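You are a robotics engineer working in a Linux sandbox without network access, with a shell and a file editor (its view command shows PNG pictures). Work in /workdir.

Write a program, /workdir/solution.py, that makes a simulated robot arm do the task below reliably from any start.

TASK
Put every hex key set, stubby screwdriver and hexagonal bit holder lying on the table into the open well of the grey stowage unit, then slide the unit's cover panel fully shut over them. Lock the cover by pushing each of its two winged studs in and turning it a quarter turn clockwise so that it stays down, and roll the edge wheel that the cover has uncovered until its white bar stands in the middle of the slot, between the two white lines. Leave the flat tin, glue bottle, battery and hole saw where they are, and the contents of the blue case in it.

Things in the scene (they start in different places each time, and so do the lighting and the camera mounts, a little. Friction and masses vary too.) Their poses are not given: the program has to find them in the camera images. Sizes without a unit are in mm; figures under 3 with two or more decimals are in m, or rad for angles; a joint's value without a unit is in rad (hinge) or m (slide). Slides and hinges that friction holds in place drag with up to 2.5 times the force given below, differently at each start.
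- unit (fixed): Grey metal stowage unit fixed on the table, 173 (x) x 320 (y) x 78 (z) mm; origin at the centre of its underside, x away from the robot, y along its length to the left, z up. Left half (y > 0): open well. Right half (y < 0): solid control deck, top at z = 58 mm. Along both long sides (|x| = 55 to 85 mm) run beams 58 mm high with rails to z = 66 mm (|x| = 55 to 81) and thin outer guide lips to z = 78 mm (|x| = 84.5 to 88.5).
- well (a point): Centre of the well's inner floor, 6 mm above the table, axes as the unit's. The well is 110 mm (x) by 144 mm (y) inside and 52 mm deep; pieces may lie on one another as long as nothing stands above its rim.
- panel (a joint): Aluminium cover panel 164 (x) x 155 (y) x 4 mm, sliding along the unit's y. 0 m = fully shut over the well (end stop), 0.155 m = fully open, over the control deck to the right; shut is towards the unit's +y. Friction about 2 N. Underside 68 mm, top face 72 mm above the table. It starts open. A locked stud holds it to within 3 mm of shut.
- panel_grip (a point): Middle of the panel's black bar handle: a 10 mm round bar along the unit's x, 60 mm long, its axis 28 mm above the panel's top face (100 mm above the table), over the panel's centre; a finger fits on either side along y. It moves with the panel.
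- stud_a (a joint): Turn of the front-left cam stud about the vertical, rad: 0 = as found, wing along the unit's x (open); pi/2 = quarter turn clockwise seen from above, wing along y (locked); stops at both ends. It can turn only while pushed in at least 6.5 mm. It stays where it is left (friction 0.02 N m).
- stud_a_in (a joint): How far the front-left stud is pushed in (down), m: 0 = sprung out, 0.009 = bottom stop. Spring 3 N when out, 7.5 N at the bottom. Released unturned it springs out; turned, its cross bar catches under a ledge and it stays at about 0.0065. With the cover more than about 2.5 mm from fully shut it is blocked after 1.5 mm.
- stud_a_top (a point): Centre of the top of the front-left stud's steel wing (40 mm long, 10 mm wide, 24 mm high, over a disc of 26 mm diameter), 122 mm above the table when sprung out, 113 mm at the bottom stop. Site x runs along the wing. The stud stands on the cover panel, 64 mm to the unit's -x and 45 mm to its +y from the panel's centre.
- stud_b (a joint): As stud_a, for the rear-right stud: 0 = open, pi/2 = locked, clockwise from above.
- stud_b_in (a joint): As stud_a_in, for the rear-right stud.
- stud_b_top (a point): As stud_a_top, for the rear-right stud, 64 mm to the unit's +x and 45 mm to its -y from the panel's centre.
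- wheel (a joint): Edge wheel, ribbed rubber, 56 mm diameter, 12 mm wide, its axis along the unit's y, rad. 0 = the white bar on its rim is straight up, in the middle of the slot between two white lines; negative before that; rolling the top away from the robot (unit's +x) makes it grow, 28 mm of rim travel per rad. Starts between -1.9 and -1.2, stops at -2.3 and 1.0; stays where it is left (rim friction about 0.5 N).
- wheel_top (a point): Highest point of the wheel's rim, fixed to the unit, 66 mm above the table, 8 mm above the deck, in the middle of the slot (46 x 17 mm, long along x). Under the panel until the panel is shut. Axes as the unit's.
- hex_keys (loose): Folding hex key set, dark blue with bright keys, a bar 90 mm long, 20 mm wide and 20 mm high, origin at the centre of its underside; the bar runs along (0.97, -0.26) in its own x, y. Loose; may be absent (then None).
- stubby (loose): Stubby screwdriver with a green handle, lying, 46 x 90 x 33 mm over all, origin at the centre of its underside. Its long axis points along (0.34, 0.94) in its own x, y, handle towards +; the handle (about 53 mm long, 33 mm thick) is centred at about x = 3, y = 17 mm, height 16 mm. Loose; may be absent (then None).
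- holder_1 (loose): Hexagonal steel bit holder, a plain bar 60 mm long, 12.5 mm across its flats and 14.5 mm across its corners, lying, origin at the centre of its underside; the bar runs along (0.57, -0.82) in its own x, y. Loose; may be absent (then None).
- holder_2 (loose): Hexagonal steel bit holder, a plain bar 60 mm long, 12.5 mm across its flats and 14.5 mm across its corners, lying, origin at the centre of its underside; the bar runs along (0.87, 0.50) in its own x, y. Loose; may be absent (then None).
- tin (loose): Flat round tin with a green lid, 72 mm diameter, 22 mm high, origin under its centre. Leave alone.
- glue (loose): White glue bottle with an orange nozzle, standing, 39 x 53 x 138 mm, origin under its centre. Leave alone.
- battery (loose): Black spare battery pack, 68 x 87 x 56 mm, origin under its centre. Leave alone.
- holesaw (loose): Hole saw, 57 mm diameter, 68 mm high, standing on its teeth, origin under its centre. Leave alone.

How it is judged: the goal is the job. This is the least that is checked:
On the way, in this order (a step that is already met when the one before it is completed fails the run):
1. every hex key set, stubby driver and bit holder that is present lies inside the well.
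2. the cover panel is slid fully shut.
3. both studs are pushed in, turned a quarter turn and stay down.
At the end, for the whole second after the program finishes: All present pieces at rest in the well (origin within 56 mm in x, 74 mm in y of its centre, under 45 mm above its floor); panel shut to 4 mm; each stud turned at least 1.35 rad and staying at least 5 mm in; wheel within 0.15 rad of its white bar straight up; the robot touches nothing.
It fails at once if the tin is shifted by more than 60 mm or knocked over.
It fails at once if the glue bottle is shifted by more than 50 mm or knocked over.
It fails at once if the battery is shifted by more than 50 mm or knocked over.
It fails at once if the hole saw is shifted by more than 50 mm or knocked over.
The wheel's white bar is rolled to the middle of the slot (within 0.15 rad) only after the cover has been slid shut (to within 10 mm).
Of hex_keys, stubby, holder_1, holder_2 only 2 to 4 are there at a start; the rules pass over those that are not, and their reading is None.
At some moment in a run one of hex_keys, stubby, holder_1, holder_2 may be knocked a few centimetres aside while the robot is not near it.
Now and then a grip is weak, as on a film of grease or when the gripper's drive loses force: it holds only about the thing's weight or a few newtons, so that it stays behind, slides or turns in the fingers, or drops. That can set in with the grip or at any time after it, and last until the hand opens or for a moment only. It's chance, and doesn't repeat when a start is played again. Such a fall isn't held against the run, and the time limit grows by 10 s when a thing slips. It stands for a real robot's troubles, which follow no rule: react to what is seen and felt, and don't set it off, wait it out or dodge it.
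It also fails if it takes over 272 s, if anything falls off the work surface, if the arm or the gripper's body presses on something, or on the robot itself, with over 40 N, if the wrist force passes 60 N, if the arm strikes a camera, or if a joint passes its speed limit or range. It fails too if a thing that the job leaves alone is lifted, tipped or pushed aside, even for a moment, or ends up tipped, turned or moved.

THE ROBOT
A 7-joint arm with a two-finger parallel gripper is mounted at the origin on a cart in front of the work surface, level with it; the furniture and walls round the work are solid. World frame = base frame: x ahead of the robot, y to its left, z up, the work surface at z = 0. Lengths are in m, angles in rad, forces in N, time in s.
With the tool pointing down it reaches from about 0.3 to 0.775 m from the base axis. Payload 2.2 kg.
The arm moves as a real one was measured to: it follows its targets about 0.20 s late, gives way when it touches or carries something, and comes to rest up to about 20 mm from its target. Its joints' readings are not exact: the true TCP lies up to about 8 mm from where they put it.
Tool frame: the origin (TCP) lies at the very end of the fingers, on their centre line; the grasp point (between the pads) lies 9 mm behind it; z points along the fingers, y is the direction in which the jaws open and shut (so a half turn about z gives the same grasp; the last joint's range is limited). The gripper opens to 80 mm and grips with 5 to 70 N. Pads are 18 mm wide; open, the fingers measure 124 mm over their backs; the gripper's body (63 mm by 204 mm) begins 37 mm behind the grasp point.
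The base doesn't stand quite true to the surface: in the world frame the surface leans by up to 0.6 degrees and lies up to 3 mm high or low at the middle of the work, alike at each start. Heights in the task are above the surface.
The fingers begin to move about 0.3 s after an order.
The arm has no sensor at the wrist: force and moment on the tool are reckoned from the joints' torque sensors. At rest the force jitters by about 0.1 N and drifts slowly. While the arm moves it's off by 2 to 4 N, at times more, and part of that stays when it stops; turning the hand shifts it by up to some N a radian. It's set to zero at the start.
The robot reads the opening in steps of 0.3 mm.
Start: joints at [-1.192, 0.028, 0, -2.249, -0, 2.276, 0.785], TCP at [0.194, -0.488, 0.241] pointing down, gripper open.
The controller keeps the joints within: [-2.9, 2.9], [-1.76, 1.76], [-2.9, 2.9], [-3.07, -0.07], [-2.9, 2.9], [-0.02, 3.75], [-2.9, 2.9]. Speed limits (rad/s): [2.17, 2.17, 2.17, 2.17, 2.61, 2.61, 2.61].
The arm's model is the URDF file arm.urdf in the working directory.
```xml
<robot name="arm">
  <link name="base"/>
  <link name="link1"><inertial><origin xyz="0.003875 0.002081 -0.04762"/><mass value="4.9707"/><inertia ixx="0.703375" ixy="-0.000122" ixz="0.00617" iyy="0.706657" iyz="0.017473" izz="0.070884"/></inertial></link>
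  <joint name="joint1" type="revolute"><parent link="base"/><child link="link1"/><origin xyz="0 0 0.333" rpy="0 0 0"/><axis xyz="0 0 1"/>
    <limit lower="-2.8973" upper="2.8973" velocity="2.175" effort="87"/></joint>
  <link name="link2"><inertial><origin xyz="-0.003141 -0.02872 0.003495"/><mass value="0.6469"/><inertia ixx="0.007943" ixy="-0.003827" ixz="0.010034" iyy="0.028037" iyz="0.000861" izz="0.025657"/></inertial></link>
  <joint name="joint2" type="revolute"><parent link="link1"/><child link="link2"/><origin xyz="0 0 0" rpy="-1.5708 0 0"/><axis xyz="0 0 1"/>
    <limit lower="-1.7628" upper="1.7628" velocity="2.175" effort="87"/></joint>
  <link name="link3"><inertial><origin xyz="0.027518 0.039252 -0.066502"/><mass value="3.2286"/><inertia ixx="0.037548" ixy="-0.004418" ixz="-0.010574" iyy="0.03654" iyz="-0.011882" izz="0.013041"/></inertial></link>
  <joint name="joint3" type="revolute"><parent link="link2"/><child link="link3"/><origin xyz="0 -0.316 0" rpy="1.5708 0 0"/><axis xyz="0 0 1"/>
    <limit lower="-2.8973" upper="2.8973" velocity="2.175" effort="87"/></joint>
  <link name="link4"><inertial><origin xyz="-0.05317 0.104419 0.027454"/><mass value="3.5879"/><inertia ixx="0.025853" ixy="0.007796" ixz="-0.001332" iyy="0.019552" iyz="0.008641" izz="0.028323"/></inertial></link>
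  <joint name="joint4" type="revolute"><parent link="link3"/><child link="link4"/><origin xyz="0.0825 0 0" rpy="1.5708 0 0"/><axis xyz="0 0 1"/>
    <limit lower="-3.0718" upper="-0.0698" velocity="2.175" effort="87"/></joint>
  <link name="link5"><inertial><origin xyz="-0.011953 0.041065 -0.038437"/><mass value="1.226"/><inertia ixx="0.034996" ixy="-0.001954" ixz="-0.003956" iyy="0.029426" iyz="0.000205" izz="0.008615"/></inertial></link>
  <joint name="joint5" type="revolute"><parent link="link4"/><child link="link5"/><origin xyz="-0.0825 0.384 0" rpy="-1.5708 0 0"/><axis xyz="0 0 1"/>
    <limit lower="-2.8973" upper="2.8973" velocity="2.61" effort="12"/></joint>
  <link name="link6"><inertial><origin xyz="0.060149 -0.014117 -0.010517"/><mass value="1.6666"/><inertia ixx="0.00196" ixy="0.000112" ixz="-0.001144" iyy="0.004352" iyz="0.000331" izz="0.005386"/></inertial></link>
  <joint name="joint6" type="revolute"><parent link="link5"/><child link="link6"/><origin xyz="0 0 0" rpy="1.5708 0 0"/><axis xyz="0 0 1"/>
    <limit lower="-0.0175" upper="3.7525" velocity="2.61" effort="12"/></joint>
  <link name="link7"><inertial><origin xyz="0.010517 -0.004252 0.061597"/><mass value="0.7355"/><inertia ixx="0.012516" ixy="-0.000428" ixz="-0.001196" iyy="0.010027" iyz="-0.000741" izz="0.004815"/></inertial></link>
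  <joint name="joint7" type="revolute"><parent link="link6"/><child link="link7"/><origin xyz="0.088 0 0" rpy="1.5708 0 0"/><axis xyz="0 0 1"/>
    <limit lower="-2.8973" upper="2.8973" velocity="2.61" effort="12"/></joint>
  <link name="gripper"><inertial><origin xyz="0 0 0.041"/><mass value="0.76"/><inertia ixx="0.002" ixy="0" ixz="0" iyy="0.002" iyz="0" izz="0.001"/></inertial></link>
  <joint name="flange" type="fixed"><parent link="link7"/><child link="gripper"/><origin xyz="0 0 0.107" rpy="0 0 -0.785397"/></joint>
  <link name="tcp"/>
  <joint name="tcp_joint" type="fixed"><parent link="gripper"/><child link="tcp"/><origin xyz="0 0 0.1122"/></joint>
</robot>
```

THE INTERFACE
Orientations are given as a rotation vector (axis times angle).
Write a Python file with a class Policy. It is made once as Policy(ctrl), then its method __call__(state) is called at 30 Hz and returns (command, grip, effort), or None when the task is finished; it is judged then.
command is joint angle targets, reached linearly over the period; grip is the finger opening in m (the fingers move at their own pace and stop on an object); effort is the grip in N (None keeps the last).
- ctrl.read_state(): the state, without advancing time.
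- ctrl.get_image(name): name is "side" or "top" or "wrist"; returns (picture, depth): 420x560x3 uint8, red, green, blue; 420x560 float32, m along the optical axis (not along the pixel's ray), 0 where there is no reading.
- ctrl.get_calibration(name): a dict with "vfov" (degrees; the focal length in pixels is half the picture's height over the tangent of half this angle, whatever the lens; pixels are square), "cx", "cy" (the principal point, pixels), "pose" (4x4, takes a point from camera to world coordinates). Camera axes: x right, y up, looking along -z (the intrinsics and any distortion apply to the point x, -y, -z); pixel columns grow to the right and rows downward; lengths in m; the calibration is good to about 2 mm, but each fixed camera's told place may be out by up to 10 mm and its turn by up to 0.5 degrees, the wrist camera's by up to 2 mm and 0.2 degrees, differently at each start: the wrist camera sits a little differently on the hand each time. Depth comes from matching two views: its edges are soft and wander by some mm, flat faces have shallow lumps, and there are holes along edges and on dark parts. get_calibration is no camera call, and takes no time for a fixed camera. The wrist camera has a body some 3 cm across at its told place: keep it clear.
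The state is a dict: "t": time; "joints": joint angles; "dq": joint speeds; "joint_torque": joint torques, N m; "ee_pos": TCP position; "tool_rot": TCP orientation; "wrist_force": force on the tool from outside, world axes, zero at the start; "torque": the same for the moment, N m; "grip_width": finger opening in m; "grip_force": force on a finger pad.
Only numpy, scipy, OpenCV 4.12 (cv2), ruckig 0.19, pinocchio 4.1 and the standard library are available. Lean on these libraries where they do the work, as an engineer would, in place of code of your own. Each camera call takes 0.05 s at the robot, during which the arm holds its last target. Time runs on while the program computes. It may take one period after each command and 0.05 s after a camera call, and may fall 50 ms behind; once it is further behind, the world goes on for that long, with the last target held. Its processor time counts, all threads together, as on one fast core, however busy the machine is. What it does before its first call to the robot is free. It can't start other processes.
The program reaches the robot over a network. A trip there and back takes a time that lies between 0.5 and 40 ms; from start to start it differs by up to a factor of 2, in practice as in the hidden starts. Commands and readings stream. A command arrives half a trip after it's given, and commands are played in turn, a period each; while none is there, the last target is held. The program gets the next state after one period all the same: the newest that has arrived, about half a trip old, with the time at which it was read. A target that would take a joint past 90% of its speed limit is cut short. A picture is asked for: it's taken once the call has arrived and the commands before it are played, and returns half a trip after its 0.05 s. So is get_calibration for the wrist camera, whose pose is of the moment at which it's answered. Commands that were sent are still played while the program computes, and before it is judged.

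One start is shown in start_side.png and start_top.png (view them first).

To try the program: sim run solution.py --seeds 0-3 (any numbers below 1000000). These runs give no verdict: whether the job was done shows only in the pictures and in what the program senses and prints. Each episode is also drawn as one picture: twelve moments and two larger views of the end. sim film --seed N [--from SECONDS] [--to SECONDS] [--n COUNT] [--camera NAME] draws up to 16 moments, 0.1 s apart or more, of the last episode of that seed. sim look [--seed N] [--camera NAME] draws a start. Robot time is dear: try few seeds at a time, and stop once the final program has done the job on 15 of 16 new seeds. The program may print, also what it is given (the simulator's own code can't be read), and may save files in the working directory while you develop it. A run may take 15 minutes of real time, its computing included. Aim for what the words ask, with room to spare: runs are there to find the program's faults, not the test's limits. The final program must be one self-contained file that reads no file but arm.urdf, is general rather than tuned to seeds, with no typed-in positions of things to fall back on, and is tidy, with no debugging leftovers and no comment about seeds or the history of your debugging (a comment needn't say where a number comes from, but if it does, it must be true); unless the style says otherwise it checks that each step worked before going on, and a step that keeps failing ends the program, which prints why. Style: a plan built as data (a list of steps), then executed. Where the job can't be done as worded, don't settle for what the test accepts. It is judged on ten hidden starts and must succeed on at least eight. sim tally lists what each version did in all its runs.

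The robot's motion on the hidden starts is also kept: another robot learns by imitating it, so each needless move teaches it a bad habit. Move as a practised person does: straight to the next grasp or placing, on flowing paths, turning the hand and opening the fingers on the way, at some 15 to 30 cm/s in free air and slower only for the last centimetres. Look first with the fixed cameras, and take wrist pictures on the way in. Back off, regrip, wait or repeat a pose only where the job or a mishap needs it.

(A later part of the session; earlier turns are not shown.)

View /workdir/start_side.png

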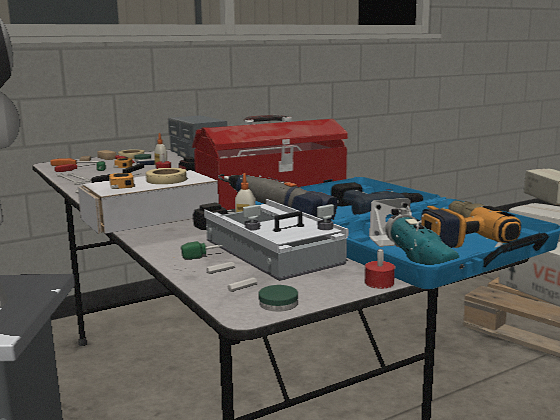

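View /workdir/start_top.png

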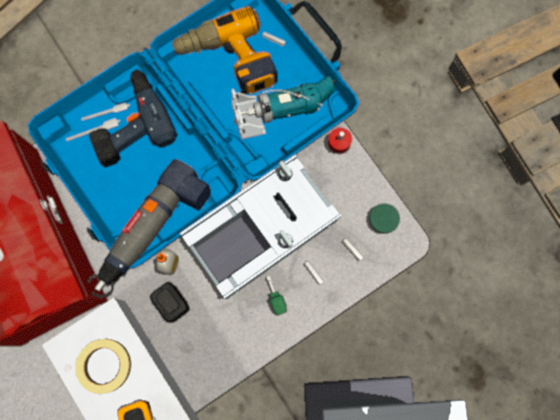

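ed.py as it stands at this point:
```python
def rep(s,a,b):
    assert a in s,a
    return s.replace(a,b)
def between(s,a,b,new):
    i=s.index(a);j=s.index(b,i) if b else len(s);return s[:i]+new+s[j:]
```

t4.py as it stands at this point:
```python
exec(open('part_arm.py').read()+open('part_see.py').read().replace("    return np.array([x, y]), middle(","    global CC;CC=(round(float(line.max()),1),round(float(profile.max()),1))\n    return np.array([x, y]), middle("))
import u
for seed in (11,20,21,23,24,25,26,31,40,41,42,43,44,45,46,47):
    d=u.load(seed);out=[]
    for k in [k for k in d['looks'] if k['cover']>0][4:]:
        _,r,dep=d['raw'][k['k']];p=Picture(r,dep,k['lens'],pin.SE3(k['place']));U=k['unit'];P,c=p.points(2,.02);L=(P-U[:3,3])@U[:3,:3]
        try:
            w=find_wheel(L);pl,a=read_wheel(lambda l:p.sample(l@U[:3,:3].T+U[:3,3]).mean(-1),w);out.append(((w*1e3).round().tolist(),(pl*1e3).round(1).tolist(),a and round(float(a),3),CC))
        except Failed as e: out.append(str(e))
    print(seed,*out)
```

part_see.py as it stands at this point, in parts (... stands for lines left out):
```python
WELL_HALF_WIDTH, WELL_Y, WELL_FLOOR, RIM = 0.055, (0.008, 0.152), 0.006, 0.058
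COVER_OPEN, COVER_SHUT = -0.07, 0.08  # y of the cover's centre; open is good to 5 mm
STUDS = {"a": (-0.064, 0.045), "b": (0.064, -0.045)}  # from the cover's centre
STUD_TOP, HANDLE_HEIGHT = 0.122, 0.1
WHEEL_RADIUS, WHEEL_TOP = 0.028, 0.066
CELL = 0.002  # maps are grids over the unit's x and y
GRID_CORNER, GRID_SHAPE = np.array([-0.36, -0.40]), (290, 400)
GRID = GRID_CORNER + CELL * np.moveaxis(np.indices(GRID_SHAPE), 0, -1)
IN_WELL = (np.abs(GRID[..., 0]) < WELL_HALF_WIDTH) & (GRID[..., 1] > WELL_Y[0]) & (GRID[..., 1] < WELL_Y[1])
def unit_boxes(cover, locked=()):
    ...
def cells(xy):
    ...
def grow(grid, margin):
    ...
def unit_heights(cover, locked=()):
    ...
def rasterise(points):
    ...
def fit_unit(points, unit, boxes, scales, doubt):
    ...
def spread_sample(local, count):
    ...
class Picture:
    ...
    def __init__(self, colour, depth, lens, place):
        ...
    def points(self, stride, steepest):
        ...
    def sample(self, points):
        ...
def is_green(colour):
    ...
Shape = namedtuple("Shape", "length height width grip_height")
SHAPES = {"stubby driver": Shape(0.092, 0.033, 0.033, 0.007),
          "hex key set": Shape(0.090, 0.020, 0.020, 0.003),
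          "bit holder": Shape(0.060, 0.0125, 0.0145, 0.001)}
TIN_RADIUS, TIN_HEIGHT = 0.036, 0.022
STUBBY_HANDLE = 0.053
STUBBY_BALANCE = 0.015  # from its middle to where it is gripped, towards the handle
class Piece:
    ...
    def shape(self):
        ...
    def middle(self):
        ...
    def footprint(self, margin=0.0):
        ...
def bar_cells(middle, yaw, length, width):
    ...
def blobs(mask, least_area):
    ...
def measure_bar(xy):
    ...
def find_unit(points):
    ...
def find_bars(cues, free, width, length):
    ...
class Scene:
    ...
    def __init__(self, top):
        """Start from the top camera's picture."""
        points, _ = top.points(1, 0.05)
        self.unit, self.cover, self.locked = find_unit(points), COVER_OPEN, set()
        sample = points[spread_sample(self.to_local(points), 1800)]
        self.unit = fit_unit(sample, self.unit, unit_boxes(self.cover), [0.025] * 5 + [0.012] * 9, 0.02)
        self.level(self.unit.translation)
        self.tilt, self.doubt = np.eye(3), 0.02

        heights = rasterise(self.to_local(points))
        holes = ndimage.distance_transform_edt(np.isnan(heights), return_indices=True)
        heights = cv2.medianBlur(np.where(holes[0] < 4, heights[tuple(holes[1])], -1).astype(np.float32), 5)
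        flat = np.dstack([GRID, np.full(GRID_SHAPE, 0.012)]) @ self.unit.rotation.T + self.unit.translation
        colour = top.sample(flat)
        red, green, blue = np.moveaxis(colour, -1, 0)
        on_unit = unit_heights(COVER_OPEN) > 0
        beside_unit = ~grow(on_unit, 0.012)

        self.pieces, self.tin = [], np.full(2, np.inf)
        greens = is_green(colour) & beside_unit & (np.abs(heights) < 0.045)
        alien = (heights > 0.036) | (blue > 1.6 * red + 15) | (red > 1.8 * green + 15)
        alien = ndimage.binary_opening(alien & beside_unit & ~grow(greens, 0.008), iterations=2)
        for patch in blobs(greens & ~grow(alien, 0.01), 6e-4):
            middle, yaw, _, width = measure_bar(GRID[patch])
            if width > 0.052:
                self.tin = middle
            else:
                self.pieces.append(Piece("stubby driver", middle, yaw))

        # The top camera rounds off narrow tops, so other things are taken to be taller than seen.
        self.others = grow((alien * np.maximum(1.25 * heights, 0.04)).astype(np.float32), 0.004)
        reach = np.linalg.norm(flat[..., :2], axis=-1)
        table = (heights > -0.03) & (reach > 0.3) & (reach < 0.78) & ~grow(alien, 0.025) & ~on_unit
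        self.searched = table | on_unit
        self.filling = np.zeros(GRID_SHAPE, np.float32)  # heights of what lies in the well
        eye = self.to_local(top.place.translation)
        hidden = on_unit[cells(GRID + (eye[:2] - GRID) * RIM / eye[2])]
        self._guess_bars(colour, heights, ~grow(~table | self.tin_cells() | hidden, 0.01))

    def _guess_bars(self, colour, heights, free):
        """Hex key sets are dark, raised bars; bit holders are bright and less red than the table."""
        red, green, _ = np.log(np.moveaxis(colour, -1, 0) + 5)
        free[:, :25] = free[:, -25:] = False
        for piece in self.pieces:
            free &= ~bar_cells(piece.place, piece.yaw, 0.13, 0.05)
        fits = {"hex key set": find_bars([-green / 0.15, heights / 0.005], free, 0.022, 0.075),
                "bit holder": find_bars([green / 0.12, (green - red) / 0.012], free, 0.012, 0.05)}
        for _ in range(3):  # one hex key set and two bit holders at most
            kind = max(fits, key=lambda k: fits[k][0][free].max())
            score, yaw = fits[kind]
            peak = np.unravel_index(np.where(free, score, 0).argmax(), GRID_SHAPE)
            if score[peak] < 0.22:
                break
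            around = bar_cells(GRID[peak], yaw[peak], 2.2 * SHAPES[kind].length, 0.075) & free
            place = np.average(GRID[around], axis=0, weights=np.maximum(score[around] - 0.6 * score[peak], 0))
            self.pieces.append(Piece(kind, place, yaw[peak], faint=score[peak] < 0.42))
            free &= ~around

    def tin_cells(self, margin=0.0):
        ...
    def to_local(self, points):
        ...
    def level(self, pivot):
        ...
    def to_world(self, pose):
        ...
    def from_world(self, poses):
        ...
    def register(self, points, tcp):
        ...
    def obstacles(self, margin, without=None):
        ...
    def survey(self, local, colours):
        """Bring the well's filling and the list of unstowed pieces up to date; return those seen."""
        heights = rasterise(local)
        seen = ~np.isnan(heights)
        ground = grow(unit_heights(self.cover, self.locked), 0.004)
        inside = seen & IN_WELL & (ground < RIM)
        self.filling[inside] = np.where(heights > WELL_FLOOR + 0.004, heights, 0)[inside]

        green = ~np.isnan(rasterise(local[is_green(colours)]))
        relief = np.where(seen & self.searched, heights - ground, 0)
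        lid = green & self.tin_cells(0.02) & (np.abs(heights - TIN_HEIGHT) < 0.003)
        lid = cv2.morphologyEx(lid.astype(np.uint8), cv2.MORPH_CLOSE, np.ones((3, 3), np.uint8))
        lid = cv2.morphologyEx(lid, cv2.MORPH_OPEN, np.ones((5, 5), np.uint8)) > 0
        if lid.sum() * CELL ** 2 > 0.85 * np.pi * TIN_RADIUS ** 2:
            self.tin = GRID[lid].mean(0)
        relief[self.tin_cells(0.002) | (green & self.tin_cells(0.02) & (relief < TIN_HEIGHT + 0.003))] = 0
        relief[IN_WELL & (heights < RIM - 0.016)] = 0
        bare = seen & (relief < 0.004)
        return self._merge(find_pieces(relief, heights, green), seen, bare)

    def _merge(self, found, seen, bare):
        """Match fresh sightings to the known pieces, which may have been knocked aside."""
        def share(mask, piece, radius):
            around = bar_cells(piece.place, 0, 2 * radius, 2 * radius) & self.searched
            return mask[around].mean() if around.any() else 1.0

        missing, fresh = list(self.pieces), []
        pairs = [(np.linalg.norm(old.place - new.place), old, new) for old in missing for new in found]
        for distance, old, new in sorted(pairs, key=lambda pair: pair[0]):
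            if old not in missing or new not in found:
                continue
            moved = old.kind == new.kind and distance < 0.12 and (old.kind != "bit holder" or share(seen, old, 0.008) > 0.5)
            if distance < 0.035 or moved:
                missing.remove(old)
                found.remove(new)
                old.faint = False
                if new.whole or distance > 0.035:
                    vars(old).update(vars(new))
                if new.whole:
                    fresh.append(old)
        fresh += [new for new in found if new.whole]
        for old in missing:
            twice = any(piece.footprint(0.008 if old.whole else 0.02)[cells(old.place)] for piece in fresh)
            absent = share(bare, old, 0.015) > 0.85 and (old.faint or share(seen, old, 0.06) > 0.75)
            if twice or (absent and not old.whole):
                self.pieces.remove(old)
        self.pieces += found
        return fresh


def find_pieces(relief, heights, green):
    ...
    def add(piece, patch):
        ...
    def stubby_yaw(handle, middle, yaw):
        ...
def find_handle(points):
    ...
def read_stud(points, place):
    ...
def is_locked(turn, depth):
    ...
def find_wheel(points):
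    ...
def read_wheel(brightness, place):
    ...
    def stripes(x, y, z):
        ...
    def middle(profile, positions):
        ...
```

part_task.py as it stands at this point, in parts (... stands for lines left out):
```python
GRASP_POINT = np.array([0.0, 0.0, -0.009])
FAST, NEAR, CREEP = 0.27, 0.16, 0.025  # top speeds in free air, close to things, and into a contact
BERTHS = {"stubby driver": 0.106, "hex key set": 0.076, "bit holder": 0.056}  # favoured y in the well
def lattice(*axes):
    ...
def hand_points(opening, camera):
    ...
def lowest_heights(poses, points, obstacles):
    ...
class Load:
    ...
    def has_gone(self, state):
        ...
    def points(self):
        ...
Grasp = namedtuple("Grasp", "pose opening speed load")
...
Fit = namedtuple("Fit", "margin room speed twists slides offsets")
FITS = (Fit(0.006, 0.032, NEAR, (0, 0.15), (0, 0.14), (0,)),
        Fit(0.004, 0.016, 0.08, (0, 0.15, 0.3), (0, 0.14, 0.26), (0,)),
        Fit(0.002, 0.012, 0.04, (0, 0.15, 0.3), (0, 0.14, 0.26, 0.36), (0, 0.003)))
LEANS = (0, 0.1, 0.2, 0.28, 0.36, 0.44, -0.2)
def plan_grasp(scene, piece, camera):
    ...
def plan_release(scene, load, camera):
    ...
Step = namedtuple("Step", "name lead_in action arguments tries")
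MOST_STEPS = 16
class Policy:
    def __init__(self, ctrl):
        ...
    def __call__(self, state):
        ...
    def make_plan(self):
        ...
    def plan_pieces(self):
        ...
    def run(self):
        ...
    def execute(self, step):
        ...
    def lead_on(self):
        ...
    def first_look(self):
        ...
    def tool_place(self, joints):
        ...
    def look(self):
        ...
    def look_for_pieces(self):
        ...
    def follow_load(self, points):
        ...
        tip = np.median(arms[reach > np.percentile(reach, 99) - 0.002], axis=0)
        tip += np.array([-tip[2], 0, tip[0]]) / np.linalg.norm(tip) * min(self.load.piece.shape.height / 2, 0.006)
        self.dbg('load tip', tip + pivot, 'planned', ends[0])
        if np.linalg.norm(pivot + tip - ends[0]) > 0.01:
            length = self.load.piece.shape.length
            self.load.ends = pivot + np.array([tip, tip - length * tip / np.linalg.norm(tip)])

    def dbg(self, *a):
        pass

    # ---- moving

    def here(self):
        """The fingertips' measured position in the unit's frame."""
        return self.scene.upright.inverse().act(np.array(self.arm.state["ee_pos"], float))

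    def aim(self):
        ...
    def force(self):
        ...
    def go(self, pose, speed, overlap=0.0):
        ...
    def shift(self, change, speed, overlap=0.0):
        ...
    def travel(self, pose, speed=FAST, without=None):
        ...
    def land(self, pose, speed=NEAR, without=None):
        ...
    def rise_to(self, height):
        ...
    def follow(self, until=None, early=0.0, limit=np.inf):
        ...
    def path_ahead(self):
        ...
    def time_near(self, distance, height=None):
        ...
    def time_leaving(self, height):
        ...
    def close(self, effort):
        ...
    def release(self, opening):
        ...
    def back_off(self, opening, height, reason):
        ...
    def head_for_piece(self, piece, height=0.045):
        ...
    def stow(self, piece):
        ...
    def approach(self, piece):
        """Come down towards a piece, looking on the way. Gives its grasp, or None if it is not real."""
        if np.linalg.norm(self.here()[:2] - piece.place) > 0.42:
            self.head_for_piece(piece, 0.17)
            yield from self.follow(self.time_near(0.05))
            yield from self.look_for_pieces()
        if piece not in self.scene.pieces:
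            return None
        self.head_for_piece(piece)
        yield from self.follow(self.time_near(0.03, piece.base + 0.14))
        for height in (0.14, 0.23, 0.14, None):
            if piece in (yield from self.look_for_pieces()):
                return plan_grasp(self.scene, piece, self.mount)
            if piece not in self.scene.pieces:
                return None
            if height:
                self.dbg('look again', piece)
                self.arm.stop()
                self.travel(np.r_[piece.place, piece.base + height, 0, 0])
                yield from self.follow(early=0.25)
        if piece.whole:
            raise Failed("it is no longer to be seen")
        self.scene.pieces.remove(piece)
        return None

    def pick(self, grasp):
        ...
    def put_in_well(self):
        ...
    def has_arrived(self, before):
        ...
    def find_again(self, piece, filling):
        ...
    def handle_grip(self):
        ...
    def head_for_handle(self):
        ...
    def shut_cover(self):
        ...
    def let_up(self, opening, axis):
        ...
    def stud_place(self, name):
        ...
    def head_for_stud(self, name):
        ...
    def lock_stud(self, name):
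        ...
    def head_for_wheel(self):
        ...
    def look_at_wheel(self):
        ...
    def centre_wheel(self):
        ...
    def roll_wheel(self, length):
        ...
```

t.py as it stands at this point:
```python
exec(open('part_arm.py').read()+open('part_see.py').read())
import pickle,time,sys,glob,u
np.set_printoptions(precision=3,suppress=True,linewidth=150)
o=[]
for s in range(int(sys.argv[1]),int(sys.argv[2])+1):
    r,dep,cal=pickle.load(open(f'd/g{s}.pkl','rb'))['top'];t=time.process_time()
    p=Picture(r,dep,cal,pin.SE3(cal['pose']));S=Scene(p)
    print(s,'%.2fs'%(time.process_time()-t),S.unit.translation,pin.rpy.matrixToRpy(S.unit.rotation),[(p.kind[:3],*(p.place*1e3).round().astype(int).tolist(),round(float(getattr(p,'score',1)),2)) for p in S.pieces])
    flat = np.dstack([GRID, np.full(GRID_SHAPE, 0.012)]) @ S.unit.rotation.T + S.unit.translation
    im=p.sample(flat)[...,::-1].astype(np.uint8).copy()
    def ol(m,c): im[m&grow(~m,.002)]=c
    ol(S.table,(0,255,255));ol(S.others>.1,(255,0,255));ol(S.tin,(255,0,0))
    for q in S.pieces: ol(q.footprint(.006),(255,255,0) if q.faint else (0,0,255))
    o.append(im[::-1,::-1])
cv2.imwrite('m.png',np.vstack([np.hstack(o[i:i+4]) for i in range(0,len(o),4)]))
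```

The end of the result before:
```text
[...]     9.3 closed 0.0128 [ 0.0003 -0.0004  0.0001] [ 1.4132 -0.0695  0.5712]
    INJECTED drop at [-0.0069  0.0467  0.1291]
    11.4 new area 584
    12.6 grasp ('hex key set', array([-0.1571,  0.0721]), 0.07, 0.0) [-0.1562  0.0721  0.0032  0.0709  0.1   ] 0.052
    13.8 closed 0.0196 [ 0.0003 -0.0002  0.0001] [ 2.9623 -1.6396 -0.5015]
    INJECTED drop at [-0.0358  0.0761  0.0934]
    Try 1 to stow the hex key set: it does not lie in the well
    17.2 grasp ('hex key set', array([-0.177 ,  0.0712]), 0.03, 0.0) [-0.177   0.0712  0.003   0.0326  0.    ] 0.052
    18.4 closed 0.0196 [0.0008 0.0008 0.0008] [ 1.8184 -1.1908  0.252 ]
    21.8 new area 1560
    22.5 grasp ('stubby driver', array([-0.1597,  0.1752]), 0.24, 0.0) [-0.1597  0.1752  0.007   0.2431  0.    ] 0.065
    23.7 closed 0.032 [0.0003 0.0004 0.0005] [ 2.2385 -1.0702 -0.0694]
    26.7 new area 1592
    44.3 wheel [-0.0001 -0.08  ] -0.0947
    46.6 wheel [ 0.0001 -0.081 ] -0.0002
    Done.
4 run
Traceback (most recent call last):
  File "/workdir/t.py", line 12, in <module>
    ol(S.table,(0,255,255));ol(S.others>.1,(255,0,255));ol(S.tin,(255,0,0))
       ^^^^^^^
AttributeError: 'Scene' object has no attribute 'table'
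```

```bash
cd /workdir; export OMP_NUM_THREADS=1 OPENBLAS_NUM_THREADS=1; python3 - <<'E'
from ed import *
s=open('part_see.py').read()
s=rep(s,"            if twice or (absent and not old.whole):","            settled = IN_WELL[cells(old.place)] and share(bare, old, 0.008) > 0.7\n            if twice or settled or (absent and not old.whole):")
open('part_see.py','w').write(s)
s=open('part_task.py').read()
s=rep(s,"""        if piece.whole:
            raise Failed("it is no longer to be seen")
        self.scene.pieces.remove(piece)
        return None
""","""        if piece.whole and not self.scene.is_bare(piece):
            raise Failed("it cannot be made out")
        print(f"No {piece.kind} lies where one seemed to be, nor near there.")
        self.scene.pieces.remove(piece)
        return None
""")
s=rep(s,"Gives its grasp, or None if it is not real.","Gives its grasp, or None if it is not there.")
open('part_task.py','w').write(s)
s=open('part_see.py').read()
s=between(s,"        bare = seen & (relief","        missing, fresh",'''        self.seen, self.bare = seen, seen & (relief < 0.004)
        return self._merge(find_pieces(relief, heights, green))

    def _share(self, mask, piece, radius):
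        around = bar_cells(piece.place, 0, 2 * radius, 2 * radius) & self.searched
        return mask[around].mean() if around.any() else 1.0

    def is_bare(self, piece):
        """Whether the last picture showed nothing at a piece's place."""
        return self._share(self.bare, piece, 0.012) > 0.8

    def _merge(self, found):
        """Match fresh sightings to the known pieces, which may have been knocked aside."""
''')
s=rep(s,"""            moved = old.kind == new.kind and distance < 0.12 and (old.kind != "bit holder" or share(seen, old, 0.008) > 0.5)
            if distance < 0.035 or moved:""","""            unmistakable = old.kind != "bit holder" or self._share(self.seen, old, 0.008) > 0.5
            if distance < 0.035 or (distance < 0.12 and old.kind == new.kind and unmistakable):""")
s=between(s,"            absent = share(","                self.pieces.remove(old)",'''            unreal = not old.whole and (old.faint or self._share(self.seen, old, 0.06) > 0.75)
            if twice or (self.is_bare(old) and (unreal or IN_WELL[cells(old.place)])):
''')
s=rep(s,"        self.searched = table | on_unit\n","        self.searched = table | on_unit\n        self.seen = self.bare = np.zeros(GRID_SHAPE, bool)  # by the last wrist picture\n")
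open('part_see.py','w').write(s)
E
cat > t5.py <<'E'
import pickle
src=open('part_arm.py').read()+open('part_see.py').read()
T={9:-158,20:-143,12:-142,13:-123,4:-166,11:-130,8:-157}
for clip,L in (('1.5','0.075'),('1.0','0.075'),('1.0','0.09'),('1.5','0.09')):
    G={};exec(src.replace('-1, 1.5)','-1, %s)'%clip).replace('0.022, 0.075)','0.022, %s)'%L),G);o=[]
    for s,x in T.items():
        r,dep,cal=pickle.load(open(f'd/g{s}.pkl','rb'))['top'];S=G['Scene'](G['Picture'](r,dep,cal,G['pin'].SE3(cal['pose'])))
        o.append([int(p.place[0]*1e3-x) for p in S.pieces if p.kind[0]=='h'])
    print(clip,L,o)
E
python3 t5.py
```

```text
1.5 0.075 [[12], [15], [6], [0], [1], [-7], [12]]
1.0 0.075 [[3], [13], [4], [-2], [2], [-5], [12]]
1.0 0.09 [[1], [9], [2], [-2], [2], [-6], [10]]
1.5 0.09 [[7], [12], [4], [0], [1], [-7], [10]]
```

```bash
cd /workdir; export OMP_NUM_THREADS=1 OPENBLAS_NUM_THREADS=1; sed -i 's/-1, 1.5)/-1, 1)/; s/0.022, 0.075)/0.022, 0.086)/' part_see.py
cat > t6.py <<'E'
import pickle
exec(open('part_arm.py').read()+open('part_see.py').read().replace("            free &= ~around","            free &= ~around;self.pieces[-1].score=score[peak]").replace('< 0.22:','< 0.17:'))
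for s in [*range(1,21),*range(101,141)]:
    r,dep,cal=pickle.load(open(f'd/g{s}.pkl','rb'))['top'];S=Scene(Picture(r,dep,cal,pin.SE3(cal['pose'])))
    w=[(p.kind[:3],*(p.place*1e3).round().tolist(),round(float(p.score),2)) for p in S.pieces if getattr(p,'score',1)<.45]
    print(s,len(S.pieces),w or '',end=' | ')
    assert np.isfinite(S.tin).all()
E
python3 t6.py
cat > build.sh <<'E'
cat part_arm.py part_see.py part_task.py | python3 -c "
import sys,re
s=sys.stdin.read().replace('    def dbg(self, *a):\n        pass\n\n','')
print(''.join(l for l in s.splitlines(True) if 'self.dbg(' not in l).rstrip())" > solution.py
E
sh build.sh; echo; cat -n solution.py
```

```text
1 3  | 2 2  | 3 4  | 4 4  | 5 4 [('hex', -223.0, -23.0, 0.2)] | 6 4  | 7 2  | 8 4  | 9 4  | 10 3  | 11 4  | 12 4  | 13 3  | 14 2  | 15 4  | 16 3  | 17 4  | 18 4  | 19 3  | 20 3  | 101 3 [('hex', -204.0, 58.0, 0.17)] | 102 3 [('hex', -199.0, -260.0, 0.18)] | 103 2  | 104 2  | 105 2  | 106 2 [('bit', -133.0, -124.0, 0.39)] | 107 3  | 108 4  | 109 3  | 110 3 [('bit', -143.0, -81.0, 0.18)] | 111 2 [('hex', -204.0, -159.0, 0.32)] | 112 3  | 113 4  | 114 4  | 115 4  | 116 3  | 117 2 [('bit', -146.0, 38.0, 0.42)] | 118 3  | 119 4  | 120 2  | 121 3 [('bit', -145.0, -198.0, 0.41)] | 122 2  | 123 4 [('bit', -100.0, 295.0, 0.19)] | 124 3  | 125 4  | 126 4 [('bit', -116.0, 66.0, 0.18)] | 127 4  | 128 3  | 129 3  | 130 3  | 131 3  | 132 4  | 133 3  | 134 2  | 135 2 [('bit', -135.0, -78.0, 0.28)] | 136 3  | 137 4  | 138 4 [('hex', -127.0, 131.0, 0.21)] | 139 3  | 140 4  | 
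     1	"""Stow the loose pieces in the unit's well, shut and lock the cover, centre the wheel.
     2	
     3	The top camera gives a first map of the table; wrist pictures taken on the way refine it.
     4	Targets are planned in the unit's frame as poses (x, y, z, yaw, lean), where a positive
     5	lean swings the fingertips ahead of the hand. Units are m, rad, N and s.
     6	"""
     7	from collections import deque, namedtuple
     8	from dataclasses import dataclass
     9	
    10	import cv2
    11	import numpy as np
    12	import pinocchio as pin
    13	import ruckig
    14	from scipy import ndimage
    15	from scipy.interpolate import CubicHermiteSpline
    16	from scipy.spatial.transform import Rotation
    17	
    18	cv2.setNumThreads(1)
    19	
    20	PERIOD, EXPOSURE = 1 / 30, 0.05
    21	
    22	
    23	class Failed(Exception):
    24	    """A step did not do what it should; it may be tried again."""
    25	
    26	
    27	class Hopeless(Exception):
    28	    """The job cannot be finished."""
    29	
    30	
    31	def hand_rotation(yaw, lean, roll=0.0):
    32	    """Tool orientation(s); all zero is pointing down with the camera towards +x."""
    33	    angles = np.stack(np.broadcast_arrays(yaw, -lean, np.pi + roll), -1)
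    34	    return Rotation.from_euler("ZYX", angles).as_matrix()
    35	
    36	
    37	def hand_angles(rotation):
    38	    yaw, pitch, roll = Rotation.from_matrix(rotation).as_euler("ZYX")
    39	    return np.array([yaw, -pitch, roll % (2 * np.pi) - np.pi])
    40	
    41	
    42	def heading(angle):
    43	    return np.array([np.cos(angle), np.sin(angle)])
    44	
    45	
    46	def half_turn(angle):
    47	    """The same line direction, within a quarter turn of zero."""
    48	    return (angle + np.pi / 2) % np.pi - np.pi / 2
    49	
    50	
    51	# ---------------------------------------------------------------------------- motion
    52	
    53	class Stroke:
    54	    """A jerk-limited straight change of pose. Overlapping strokes add up to a flowing path."""
    55	
    56	    TURN_LENGTHS = np.array([0.2, 0.4, 0.4])  # a turn of 1 rad takes as long as a move of this length
    57	
    58	    def __init__(self, change, speed, start=0.0):
    59	        self.change, self.start = np.asarray(change, float), start
    60	        length = max(np.linalg.norm(self.change[:3]), np.linalg.norm(self.TURN_LENGTHS * self.change[3:]), 1e-5)
    61	        request, profile = ruckig.InputParameter(1), ruckig.Trajectory(1)
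    62	        request.target_position = [length]
    63	        request.max_velocity, request.max_acceleration, request.max_jerk = [speed], [1.0], [5.0]
    64	        ruckig.Ruckig(1).calculate(request, profile)
    65	        self.duration = profile.duration
    66	        self.times = np.linspace(0, self.duration, int(self.duration * 100) + 3)
    67	        self.shares = np.array([profile.at_time(t)[0][0] for t in self.times]) / length
    68	
    69	    @property
    70	    def end(self):
    71	        return self.start + self.duration
    72	
    73	    def at(self, t):
    74	        return np.multiply.outer(np.interp(t - self.start, self.times, self.shares), self.change)
    75	
    76	    def brake(self, t, seconds):
    77	        """From time t on, let the stroke's clock slow to a halt."""
    78	        self.duration = max(t + seconds - self.start, 0.0)
    79	        times = np.linspace(0, self.duration, int(self.duration * 100) + 2)
    80	        late = np.maximum(times + self.start - t, 0)
    81	        self.times, self.shares = times, np.interp(times - late ** 2 / (2 * seconds), self.times, self.shares)
    82	
    83	    def time_to(self, share):
    84	        return np.interp(share, self.shares, self.times)
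    85	
    86	
    87	class Arm:
    88	    """Follows a sum of strokes in the world, as poses (x, y, z, yaw, lean, roll).
    89	
    90	    The joint targets act through a soft spring and damper against dry friction, so each
    91	    target is moved off the wanted posture by the stretch that yields the torque needed.
    92	    """
    93	
    94	    # Fitted to a recording of the arm following free-air moves.
    95	    DELAY = 0.11
    96	    JOINT_SPRING = np.diag([40.0, 30, 50, 25, 35, 25, 10])
    97	    JOINT_DAMPER = np.diag([5.3, 7.0, 5.0, 6.1, 3.5, 2.5, 1.3])
    98	    HAND_SPRING = np.diag([360.0] * 3 + [16.0] * 3)
    99	    HAND_DAMPER = np.diag([32.0] * 3 + [2.1] * 3)
   100	    FRICTION = np.array([0.77, 1.13, 0.8, 0.77, 0.84, 0.67, 0.38])
   101	    TORQUE_BIAS = np.array([0.0, -0.43, 0.0, 0.18, 0.09, 0.2, 0.0])
   102	    SAG = 2.7
   103	
   104	    # The spare freedom keeps the elbow up and the forearm untwisted, which a leaning hand needs.
   105	    POSTURE_COST = np.array([0, 0, 1.0, 0, 1.5, 0, 0])
   106	    SLACK = np.array([1e-7, 1e-7, 1e-7, 0.08, 0.08, 1e-7])  # a little tilt is given up near singular postures
   107	
   108	    def __init__(self):
   109	        self.model = pin.buildModelFromUrdf("arm.urdf")
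   110	        self.data = self.model.createData()
   111	        self.tcp, self.flange = self.model.getFrameId("tcp"), self.model.getFrameId("gripper")
   112	        self.lower = self.model.lowerPositionLimit + 0.03
   113	        self.upper = self.model.upperPositionLimit - 0.03
   114	        self.strokes, self.clock, self.state = [], 0.0, None
   115	        self.trim = np.zeros(7)
   116	        self.push = np.zeros(3)  # force to exert; the position along it is left to give way
   117	        self.pushing = np.zeros(3)
   118	        self.opening, self.effort = 0.08, 20.0
   119	
   120	    def update(self, state):
   121	        if self.state is None:
   122	            self.posture = np.array(state["joints"], float)
   123	            self.origin = np.r_[state["ee_pos"],
   124	                                hand_angles(Rotation.from_rotvec(state["tool_rot"]).as_matrix())]
   125	        else:
   126	            self.clock += np.clip(state["t"] - self.state["t"], PERIOD / 2, 0.14)
   127	        self.state = state
   128	        for stroke in [s for s in self.strokes if s.end < self.clock - 0.1]:
   129	            self.origin = self.origin + stroke.at(np.inf)
   130	            self.strokes.remove(stroke)
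   131	
   132	    def pose_at(self, t):
   133	        return sum((s.at(t) for s in self.strokes), self.origin + np.zeros(np.shape(t) + (6,)))
   134	
   135	    @property
   136	    def goal(self):
   137	        return self.pose_at(np.inf)
   138	
   139	    @property
   140	    def soonest(self):
   141	        """The earliest time on the path that a command can still act on."""
   142	        return self.clock + self.DELAY + PERIOD
   143	
   144	    @property
   145	    def end(self):
   146	        return max([s.end for s in self.strokes], default=-np.inf)
   147	
   148	    def move(self, goal, speed, overlap=0.0):
   149	        """Add a stroke to goal, starting this long before the path so far ends."""
   150	        self.strokes.append(Stroke(goal - self.goal, speed, max(self.soonest, self.end - overlap)))
   151	
   152	    def stop(self, seconds=0.3):
   153	        """Drop what is left of the path and brake."""
   154	        self.strokes = [s for s in self.strokes if s.start < self.soonest]
   155	        for stroke in self.strokes:
   156	            stroke.brake(self.soonest, seconds)
   157	
   158	    def solve(self, pose):
   159	        """Joint angles for a pose, from the present posture."""
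   160	        q, wanted = self.posture.copy(), hand_rotation(*pose[3:])
   161	        system = np.diag(np.r_[self.POSTURE_COST + 0.2, -self.SLACK])
   162	        for _ in range(25):
   163	            jacobian = pin.computeFrameJacobian(self.model, self.data, q, self.tcp, pin.LOCAL_WORLD_ALIGNED)
   164	            place = pin.updateFramePlacement(self.model, self.data, self.tcp)
   165	            system[7:, :7], system[:7, 7:] = jacobian, jacobian.T
   166	            step = np.linalg.solve(system, np.concatenate(
   167	                [-self.POSTURE_COST * q, pose[:3] - place.translation, pin.log3(wanted @ place.rotation.T)]))[:7]
   168	            q += np.clip(step, -0.5, 0.5)
   169	            if np.abs(step).max() < 1e-5:
   170	                break
   171	        return np.clip(q, self.lower, self.upper)
   172	
   173	    def command(self, ahead=0.0):
   174	        """Joint targets for this period."""
   175	        q, t = self.state["joints"], self.clock + self.DELAY + ahead
   176	        self.posture = self.solve(self.pose_at(self.clock))
   177	        before, wanted, after = (self.solve(self.pose_at(t + k * PERIOD)) for k in (-1, 0, 1))
   178	        speed, acceleration = (after - before) / (2 * PERIOD), (after - 2 * wanted + before) / PERIOD ** 2
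   179	
   180	        flange, tcp = (pin.computeFrameJacobian(self.model, self.data, q, frame, pin.LOCAL_WORLD_ALIGNED).copy()
   181	                       for frame in (self.flange, self.tcp))
   182	        spring = self.JOINT_SPRING + flange.T @ self.HAND_SPRING @ flange
   183	        damper = self.JOINT_DAMPER + flange.T @ self.HAND_DAMPER @ flange
   184	        inertia = (pin.rnea(self.model, self.data, wanted, speed, acceleration).copy()
   185	                   - pin.computeGeneralizedGravity(self.model, self.data, wanted))
   186	
   187	        ramp = 0.55 if self.push.any() else 2.0
   188	        self.pushing += np.clip(self.push - self.pushing, -ramp, ramp)
   189	        error = self.posture - q
   190	        if np.linalg.norm(self.pushing) > 0.1:
   191	            along = self.pushing / np.linalg.norm(self.pushing)
   192	            error -= np.linalg.pinv(tcp)[:, :3] @ along * (along @ tcp[:3] @ error)
   193	        else:
   194	            self.trim = np.clip(self.trim + PERIOD * spring @ np.clip(error, -0.004, 0.004),
   195	                                -0.3 * self.FRICTION, 0.3 * self.FRICTION)
   196	        torque = (inertia + damper @ speed + self.TORQUE_BIAS + self.SAG * flange[2]
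   197	                  + 0.9 * self.FRICTION * np.tanh(speed / 0.015 + error / 0.003)
   198	                  + 0.3 * spring @ np.clip(error, -0.04, 0.04) + self.trim + tcp[:3].T @ self.pushing)
   199	        return np.clip(wanted + np.linalg.solve(spring, torque), self.lower, self.upper)
   200	
   201	
   202	# ---------------------------------------------------------------------------- the unit
   203	
   204	WELL_HALF_WIDTH, WELL_Y, WELL_FLOOR, RIM = 0.055, (0.008, 0.152), 0.006, 0.058
   205	COVER_OPEN, COVER_SHUT = -0.07, 0.08  # y of the cover's centre; open is good to 5 mm
   206	STUDS = {"a": (-0.064, 0.045), "b": (0.064, -0.045)}  # from the cover's centre
   207	STUD_TOP, HANDLE_HEIGHT = 0.122, 0.1
   208	WHEEL_RADIUS, WHEEL_TOP = 0.028, 0.066
   209	
   210	CELL = 0.002  # maps are grids over the unit's x and y
   211	GRID_CORNER, GRID_SHAPE = np.array([-0.36, -0.40]), (290, 400)
   212	GRID = GRID_CORNER + CELL * np.moveaxis(np.indices(GRID_SHAPE), 0, -1)
   213	IN_WELL = (np.abs(GRID[..., 0]) < WELL_HALF_WIDTH) & (GRID[..., 1] > WELL_Y[0]) & (GRID[..., 1] < WELL_Y[1])
   214	
   215	
   216	def unit_boxes(cover, locked=()):
   217	    """The table and the unit as boxes: centres and half sizes."""
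   218	    fixed = [(-900, 900, -900, 900, -200, 0), (-85, 85, -160, 160, -200, 6),
   219	             (-85, 85, -160, 8, -200, 58), (-85, 85, 152, 160, -200, 58)]
   220	    for s in (-1, 1):
   221	        fixed += [(55 * s, 85 * s, -160, 160, -200, 58), (55 * s, 81 * s, -160, 160, 40, 66),
   222	                  (84.5 * s, 88.5 * s, -160, 160, 58, 78)]
   223	    sliding = [(-82, 82, -77.5, 77.5, 60, 72), (-34, 34, -5, 5, 95, 105)]
   224	    for name, (x, y) in STUDS.items():
   225	        x, y = 1000 * x, 1000 * y
   226	        dx, dy, top = (5, 20, 115.5) if name in locked else (20, 5, 122)
   227	        sliding += [(x - 15, x + 15, y - 15, y + 15, 60, 86), (x - 12, x + 12, y - 12, y + 12, 80, top - 24),
   228	                    (x - dx, x + dx, y - dy, y + dy, top - 24, top)]
   229	    bounds = np.reshape(fixed + sliding, (-1, 3, 2)) / 1000
   230	    bounds[len(fixed):, 1] += cover
   231	    return bounds.mean(2), np.ptp(bounds, axis=2) / 2
   232	
   233	
   234	def cells(xy):
   235	    index = np.rint((xy - GRID_CORNER) / CELL).astype(int)
   236	    return np.clip(index[..., 0], 0, GRID_SHAPE[0] - 1), np.clip(index[..., 1], 0, GRID_SHAPE[1] - 1)
   237	
   238	
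   239	def grow(grid, margin):
   240	    size = 2 * round(margin / CELL) + 1
   241	    grown = cv2.dilate(grid.astype(np.float32), cv2.getStructuringElement(cv2.MORPH_ELLIPSE, (size, size)))
   242	    return grown.astype(grid.dtype)
   243	
   244	
   245	def unit_heights(cover, locked=()):
   246	    heights = np.zeros(GRID_SHAPE, np.float32)
   247	    for centre, half in zip(*unit_boxes(cover, locked)):
   248	        (i0, j0), (i1, j1) = cells(centre[:2] - half[:2]), cells(centre[:2] + half[:2])
   249	        patch = heights[i0:i1 + 1, j0:j1 + 1]
   250	        np.maximum(patch, centre[2] + half[2], out=patch)
   251	    return heights
   252	
   253	
   254	def rasterise(points):
   255	    """Highest point in each cell; NaN where there is none."""
   256	    heights = np.full(GRID_SHAPE, -np.inf, np.float32)
   257	    np.maximum.at(heights, cells(points[:, :2]), points[:, 2].astype(np.float32))
   258	    heights[[0, -1]] = heights[:, [0, -1]] = -np.inf
   259	    heights[np.isinf(heights)] = np.nan
   260	    return heights
   261	
   262	
   263	def fit_unit(points, unit, boxes, scales, doubt):
   264	    """Robust fit of the unit's pose to world points, in rounds of shrinking outlier distance.
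   265	
   266	    The first rounds only level it. doubt is how far the given pose may be out sideways; it
   267	    holds the directions that the points say little about.
   268	    """
   269	    centres, halves = boxes
   270	    moved = np.zeros(6)
   271	    for k, scale in enumerate(scales):
   272	        levelling = k < 2
   273	        prior = np.array([1e4, 1e4, 0.01, 1e-3, 1e-3, 1e4] if levelling else
   274	                         [(0.008 / doubt) ** 2] * 2 + [0.01, 1e-3, 1e-3, 3e-6 / doubt ** 2])
< truncated lines 276-1035 >
... a distance of its end, and under a height, for good."""
  1035	        times, poses = self.path_ahead()
  1036	        height = min(height, poses[:, 2].max() - 0.003) if height else np.inf
  1037	        away = (np.linalg.norm(poses[:, :2] - poses[-1, :2], axis=1) > distance) | (poses[:, 2] > height)
  1038	        return times[away][-1] if away.any() else times[0]
  1039	
  1040	    def time_leaving(self, height):
  1041	        """When the path reaches a height or starts to leave sideways."""
  1042	        times, poses = self.path_ahead()
  1043	        gone = (poses[:, 2] > height) | (np.linalg.norm(poses[:, :2] - poses[0, :2], axis=1) > 0.006)
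  1044	        return times[gone][0] if gone.any() else times[-1]
  1045	
  1046	    def close(self, effort):
  1047	        """Close the fingers as the path ends and give the width at which they stop."""
  1048	        arm = self.arm
  1049	        height = self.aim()[2]
  1050	        if not (yield from self.follow(early=0.45, limit=12)) and self.here()[2] > height + 0.005:
  1051	            yield from self.back_off(arm.opening, height + 0.1, "the hand touched something on the way down")
  1052	        arm.opening, arm.effort = 0.0, effort
  1053	        ordered, widths = arm.clock, deque([np.inf], 2)
  1054	        while arm.clock < ordered + 1.8:
  1055	            yield
  1056	            widths.append(arm.state["grip_width"])
  1057	            if np.ptp(widths) < 0.0005 and (arm.state["grip_force"] > 0.8 * effort or arm.clock > ordered + 1.3):
  1058	                break
  1059	        return arm.state["grip_width"]
  1060	
  1061	    def release(self, opening):
  1062	        """Open the fingers and wait until they have let go."""
  1063	        arm = self.arm
  1064	        arm.opening = opening
  1065	        until, free = arm.clock + 1.2, min(arm.state["grip_width"] + 0.003, opening - 0.002)
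  1066	        while arm.clock < until and arm.state["grip_width"] < free:
  1067	            yield
  1068	        self.clear_height = self.here()[2] + 0.025
  1069	
  1070	    def back_off(self, opening, height, reason):
  1071	        yield from self.release(opening)
  1072	        self.rise_to(height)
  1073	        raise Failed(reason)
  1074	
  1075	    # ---- pieces
  1076	
  1077	    def head_for_piece(self, piece, height=0.045):
  1078	        grasp = plan_grasp(self.scene, piece, self.mount)
  1079	        self.opening_when_clear = grasp.opening
  1080	        self.travel(np.r_[grasp.pose[:2], max(piece.base + height, grasp.pose[2] + 0.035), grasp.pose[3:]], without=piece)
  1081	
  1082	    def stow(self, piece):
  1083	        grasp = yield from self.approach(piece)
  1084	        if grasp is None:
  1085	            return
  1086	        yield from self.pick(grasp)
  1087	        filling = self.scene.filling.copy()
  1088	        try:
  1089	            yield from self.put_in_well()
  1090	        except Failed as reason:
  1091	            print(f"The {piece.kind}: {reason}")
  1092	        else:
  1093	            self.lead_on()
  1094	            yield from self.follow(self.time_leaving(0.1), early=0.05)
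  1095	            yield from self.look_for_pieces()
  1096	            if self.has_arrived(filling):
  1097	                return
  1098	        yield from self.find_again(piece, filling)
  1099	
  1100	    def approach(self, piece):
  1101	        """Come down towards a piece, looking on the way. Gives its grasp, or None if it is not there."""
  1102	        if np.linalg.norm(self.here()[:2] - piece.place) > 0.42:
  1103	            self.head_for_piece(piece, 0.17)
  1104	            yield from self.follow(self.time_near(0.05))
  1105	            yield from self.look_for_pieces()
  1106	        if piece not in self.scene.pieces:
  1107	            return None
  1108	        self.head_for_piece(piece)
  1109	        yield from self.follow(self.time_near(0.03, piece.base + 0.14))
  1110	        for height in (0.14, 0.23, 0.14, None):
  1111	            if piece in (yield from self.look_for_pieces()):
  1112	                return plan_grasp(self.scene, piece, self.mount)
  1113	            if piece not in self.scene.pieces:
  1114	                return None
  1115	            if height:
  1116	                self.arm.stop()
  1117	                self.travel(np.r_[piece.place, piece.base + height, 0, 0])
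  1118	                yield from self.follow(early=0.25)
  1119	        if piece.whole and not self.scene.is_bare(piece):
  1120	            raise Failed("it cannot be made out")
  1121	        print(f"No {piece.kind} lies where one seemed to be, nor near there.")
  1122	        self.scene.pieces.remove(piece)
  1123	        return None
  1124	
  1125	    def pick(self, grasp):
  1126	        piece = grasp.load.piece
  1127	        if grasp.pose[2] > piece.base + 0.75 * piece.shape.height:
  1128	            self.rise_to(piece.base + 0.14)
  1129	            raise Failed("there is no room to grip it")
  1130	        self.arm.opening, self.opening_when_clear = grasp.opening, None
  1131	        self.land(grasp.pose, grasp.speed, piece)
  1132	        width = yield from self.close(40)
  1133	        if not 0.6 * piece.shape.width < width < piece.shape.width + 0.012:
  1134	            yield from self.back_off(grasp.opening, piece.base + 0.14, f"the fingers closed to {width * 1000:.0f} mm")
  1135	        self.scene.pieces.remove(piece)
  1136	        self.scene.filling[piece.footprint(0.006)] = 0
  1137	        self.load = grasp.load
  1138	        self.load.width = width
  1139	
  1140	    def put_in_well(self):
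  1141	        pose, _ = plan_release(self.scene, self.load, self.mount)
  1142	        over_rim = lowest_heights(pose[None], self.load.points(), np.full(GRID_SHAPE, RIM + 0.012))[0]
  1143	        self.travel(np.r_[pose[:2], over_rim, pose[3:]])
  1144	        yield from self.follow(self.time_near(0.055 if self.scene.doubt > 0.01 else 0.08))
  1145	        yield from self.look_for_pieces()
  1146	        pose, opening = plan_release(self.scene, self.load, self.mount)
  1147	        self.travel(pose, NEAR)
  1148	        yield from self.follow(early=0.42, limit=8)
  1149	        self.load = None
  1150	        yield from self.release(opening)
  1151	
  1152	    def has_arrived(self, before):
  1153	        """Whether something new lies in the well."""
  1154	        new = self.scene.filling > np.maximum(grow(before, 0.002), WELL_FLOOR) + 0.006
  1155	        return bool(blobs(new, 1.2e-4))
  1156	
  1157	    def find_again(self, piece, filling):
  1158	        """Look for a piece that fell: it is either in the well after all, or to be picked up again."""
  1159	        self.arm.stop()
  1160	        self.load, self.opening_when_clear, self.clear_height = None, 0.07, 0.06
  1161	        known, fell = list(self.scene.pieces), self.here()[:2]
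  1162	        for x, y, z in [(*fell, 0.15 if self.here()[2] < 0.09 else 0.2), (-0.05, 0.12, 0.3), (-0.08, -0.1, 0.3)]:
  1163	            self.travel([x, y, z, 0, 0])
  1164	            yield from self.follow(early=0.2)
  1165	            yield from self.look_for_pieces()
  1166	            new = [p for p in self.scene.pieces if p not in known]
  1167	            if new:
  1168	                found = min(new, key=lambda p: (p.kind != piece.kind, np.linalg.norm(p.place - fell)))
  1169	                vars(piece).update(vars(found))
  1170	                self.scene.pieces[self.scene.pieces.index(found)] = piece
  1171	                raise Failed("it does not lie in the well")
  1172	            if self.has_arrived(filling):
  1173	                return
  1174	        if not IN_WELL[cells(fell)]:
  1175	            raise Hopeless(f"the {piece.kind} fell and is nowhere to be seen")
  1176	        print(f"The {piece.kind} was let go over the well and is not outside it, so the others hide it.")
  1177	
  1178	    # ---- cover
  1179	
  1180	    def handle_grip(self):
  1181	        return np.array([0, self.scene.cover, HANDLE_HEIGHT + GRASP_POINT[2], 0, 0])
  1182	
  1183	    def head_for_handle(self):
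  1184	        self.opening_when_clear = 0.04
  1185	        self.travel(self.handle_grip() + [0, 0, 0.025, 0, 0])
  1186	
  1187	    def shut_cover(self):
  1188	        scene, arm = self.scene, self.arm
  1189	        self.head_for_handle()
  1190	        yield from self.follow(self.time_near(0.06))
  1191	        scene.cover = find_handle((yield from self.look())[0])
  1192	        self.travel(self.handle_grip(), NEAR)
  1193	        width = yield from self.close(25)
  1194	        if not 0.006 < width < 0.016:
  1195	            yield from self.back_off(0.04, 0.14, "the fingers missed the handle")
  1196	
  1197	        # Slide most of the way, then creep on with a firm push until the end stop holds the hand back.
  1198	        rest, start = self.force()[1], self.here()[1]
  1199	        self.shift([0, max(0.0, COVER_SHUT - scene.cover - 0.009), 0], 0.18)
  1200	        creeping, track = arm.end - 0.2, deque([-np.inf], 5)
  1201	        self.shift([0, 0.024, 0], CREEP, 0.25)
  1202	        while arm.clock < arm.end and self.force()[1] > rest - 25:
  1203	            arm.push = scene.upright.rotation @ [0, 7.0 if arm.clock > creeping else 2.5, 0]
  1204	            track.append(self.here()[1])
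  1205	            if arm.clock > creeping + 0.3 and np.ptp(track) < 0.0003:
  1206	                break
  1207	            yield
  1208	        arm.stop(0.1)
  1209	        yield from self.let_up(0.04, 1)
  1210	        scene.cover += self.here()[1] - start
  1211	        if scene.cover < COVER_SHUT - 0.009:
  1212	            yield from self.back_off(0.04, 0.14, f"it stopped {(COVER_SHUT - scene.cover) * 1000:.0f} mm short")
  1213	        scene.cover = COVER_SHUT
  1214	
  1215	    def let_up(self, opening, axis):
  1216	        """Stop pushing along one of the unit's axes, stay where the hand is, and let go."""
  1217	        self.arm.opening = opening
  1218	        yield from self.follow(self.arm.clock + 0.1)
  1219	        self.arm.push = np.zeros(3)
  1220	        self.shift(np.eye(3)[axis] * (self.here() - self.aim()[:3]), NEAR, 1.0)
  1221	        yield from self.release(opening)
  1222	
  1223	    # ---- studs
  1224	
  1225	    def stud_place(self, name):
  1226	        return np.add(STUDS[name], [0, self.scene.cover])
  1227	
  1228	    def head_for_stud(self, name):
  1229	        self.opening_when_clear = 0.036
  1230	        self.travel(np.r_[self.stud_place(name), STUD_TOP + 0.012, 0, 0])
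  1231	
  1232	    def lock_stud(self, name):
  1233	        scene, arm = self.scene, self.arm
  1234	        self.head_for_stud(name)
  1235	        yield from self.follow(self.time_near(0.025))
  1236	        place, turn, depth = read_stud((yield from self.look())[0], self.stud_place(name))
  1237	        if is_locked(turn, depth):
  1238	            scene.locked.add(name)
  1239	            return
  1240	        if turn < 0.2:
  1241	            turn = depth = 0.0
  1242	        self.travel(np.r_[place, STUD_TOP - depth - 0.02, -turn, 0], NEAR)
  1243	        width = yield from self.close(45)
  1244	        if not 0.007 < width < 0.015:
  1245	            yield from self.back_off(0.036, 0.15, "the fingers missed the wing")
  1246	
  1247	        start, rest = self.here()[2] + depth, self.force()[2]
  1248	        self.shift([0, 0, start - 0.01 - self.aim()[2]], 0.02)
  1249	        arm.push = np.array([0, 0, -11.0])
  1250	        while arm.clock < arm.end + 0.7 and (self.here()[2] > start - 0.008 or self.force()[2] < rest + 7):
  1251	            yield
  1252	        if self.here()[2] > start - 0.005:
  1253	            yield from self.let_up(0.036, 2)
  1254	            yield from self.shut_cover()
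  1255	            raise Failed("it was blocked, as the cover was not quite shut")
  1256	        self.go(np.r_[self.aim()[:3], -np.pi / 2 - 0.02, 0], FAST, 1.0)
  1257	        yield from self.follow(early=0.25)
  1258	        arm.opening = 0.036
  1259	        yield from self.follow(early=0.1)
  1260	        yield from self.let_up(0.036, 2)
  1261	
  1262	        scene.locked.add(name)
  1263	        self.rise_to(0.14)
  1264	        self.lead_on()
  1265	        yield from self.follow(self.time_leaving(0.13), early=0.05)
  1266	        _, turn, depth = read_stud((yield from self.look())[0], self.stud_place(name))
  1267	        if not is_locked(turn, depth):
  1268	            scene.locked.discard(name)
  1269	            arm.stop()
  1270	            raise Failed(f"it stands at {turn:.2f} rad, {depth * 1000:.1f} mm in")
  1271	
  1272	    # ---- wheel
  1273	
  1274	    def head_for_wheel(self):
  1275	        """Go over the middle of the deck with the fingertips side by side along the wheel's rim."""
  1276	        self.opening_when_clear = 0.0
  1277	        self.travel([-0.015, COVER_OPEN, WHEEL_TOP + 0.04, -np.pi / 2, 0])
  1278	
  1279	    def look_at_wheel(self):
  1280	        """Find the wheel and give the white bar's angle, or None while it is out of sight."""
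  1281	        points, _ = yield from self.look()
  1282	        unit = self.scene.unit
  1283	        brightness = lambda local: self.picture.sample(local @ unit.rotation.T + unit.translation).mean(-1)
  1284	        self.wheel, angle = read_wheel(brightness, find_wheel(points))
  1285	        return angle
  1286	
  1287	    def centre_wheel(self):
  1288	        self.head_for_wheel()
  1289	        yield from self.follow(self.time_near(0.04))
  1290	        angle = yield from self.look_at_wheel()
  1291	        blind_rolls = iter([1.45, 0.7, 0.7])  # the bar starts out of sight, 1.2 to 1.9 rad short
  1292	        for _ in range(7):
  1293	            if angle is not None and abs(angle) < 0.06:
  1294	                return
  1295	            roll = next(blind_rolls, -1.2) if angle is None else -angle
  1296	            yield from self.roll_wheel(roll * WHEEL_RADIUS)
  1297	            angle = yield from self.look_at_wheel()
  1298	        raise Failed("the white bar will not come to the middle")
  1299	
  1300	    def roll_wheel(self, length):
  1301	        """Draw the closed fingertips over the top of the wheel by a length along x, and lift them."""
  1302	        arm = self.arm
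  1303	        edge = max(0.0, abs(length) / 2 - 0.012)  # how far the fingertips start short of the top
  1304	        height = WHEEL_TOP - WHEEL_RADIUS + np.sqrt(WHEEL_RADIUS ** 2 - edge ** 2)
  1305	        self.land(np.r_[self.wheel - [length / 2, 0], height, -np.pi / 2, 0])
  1306	        yield from self.follow(early=0.3)
  1307	        arm.push = np.array([0, 0, -4.0])
  1308	        yield from self.follow()
  1309	        self.shift([length + (0.0006 if length > 0 else -0.0024), 0, 0], 0.06)  # allowing for the arm's lost motion
  1310	        yield from self.follow(early=0.1)
  1311	        arm.push = np.zeros(3)
  1312	        self.shift([0, 0, 0.04], NEAR)
  1313	        yield from self.follow(early=0.2)
```

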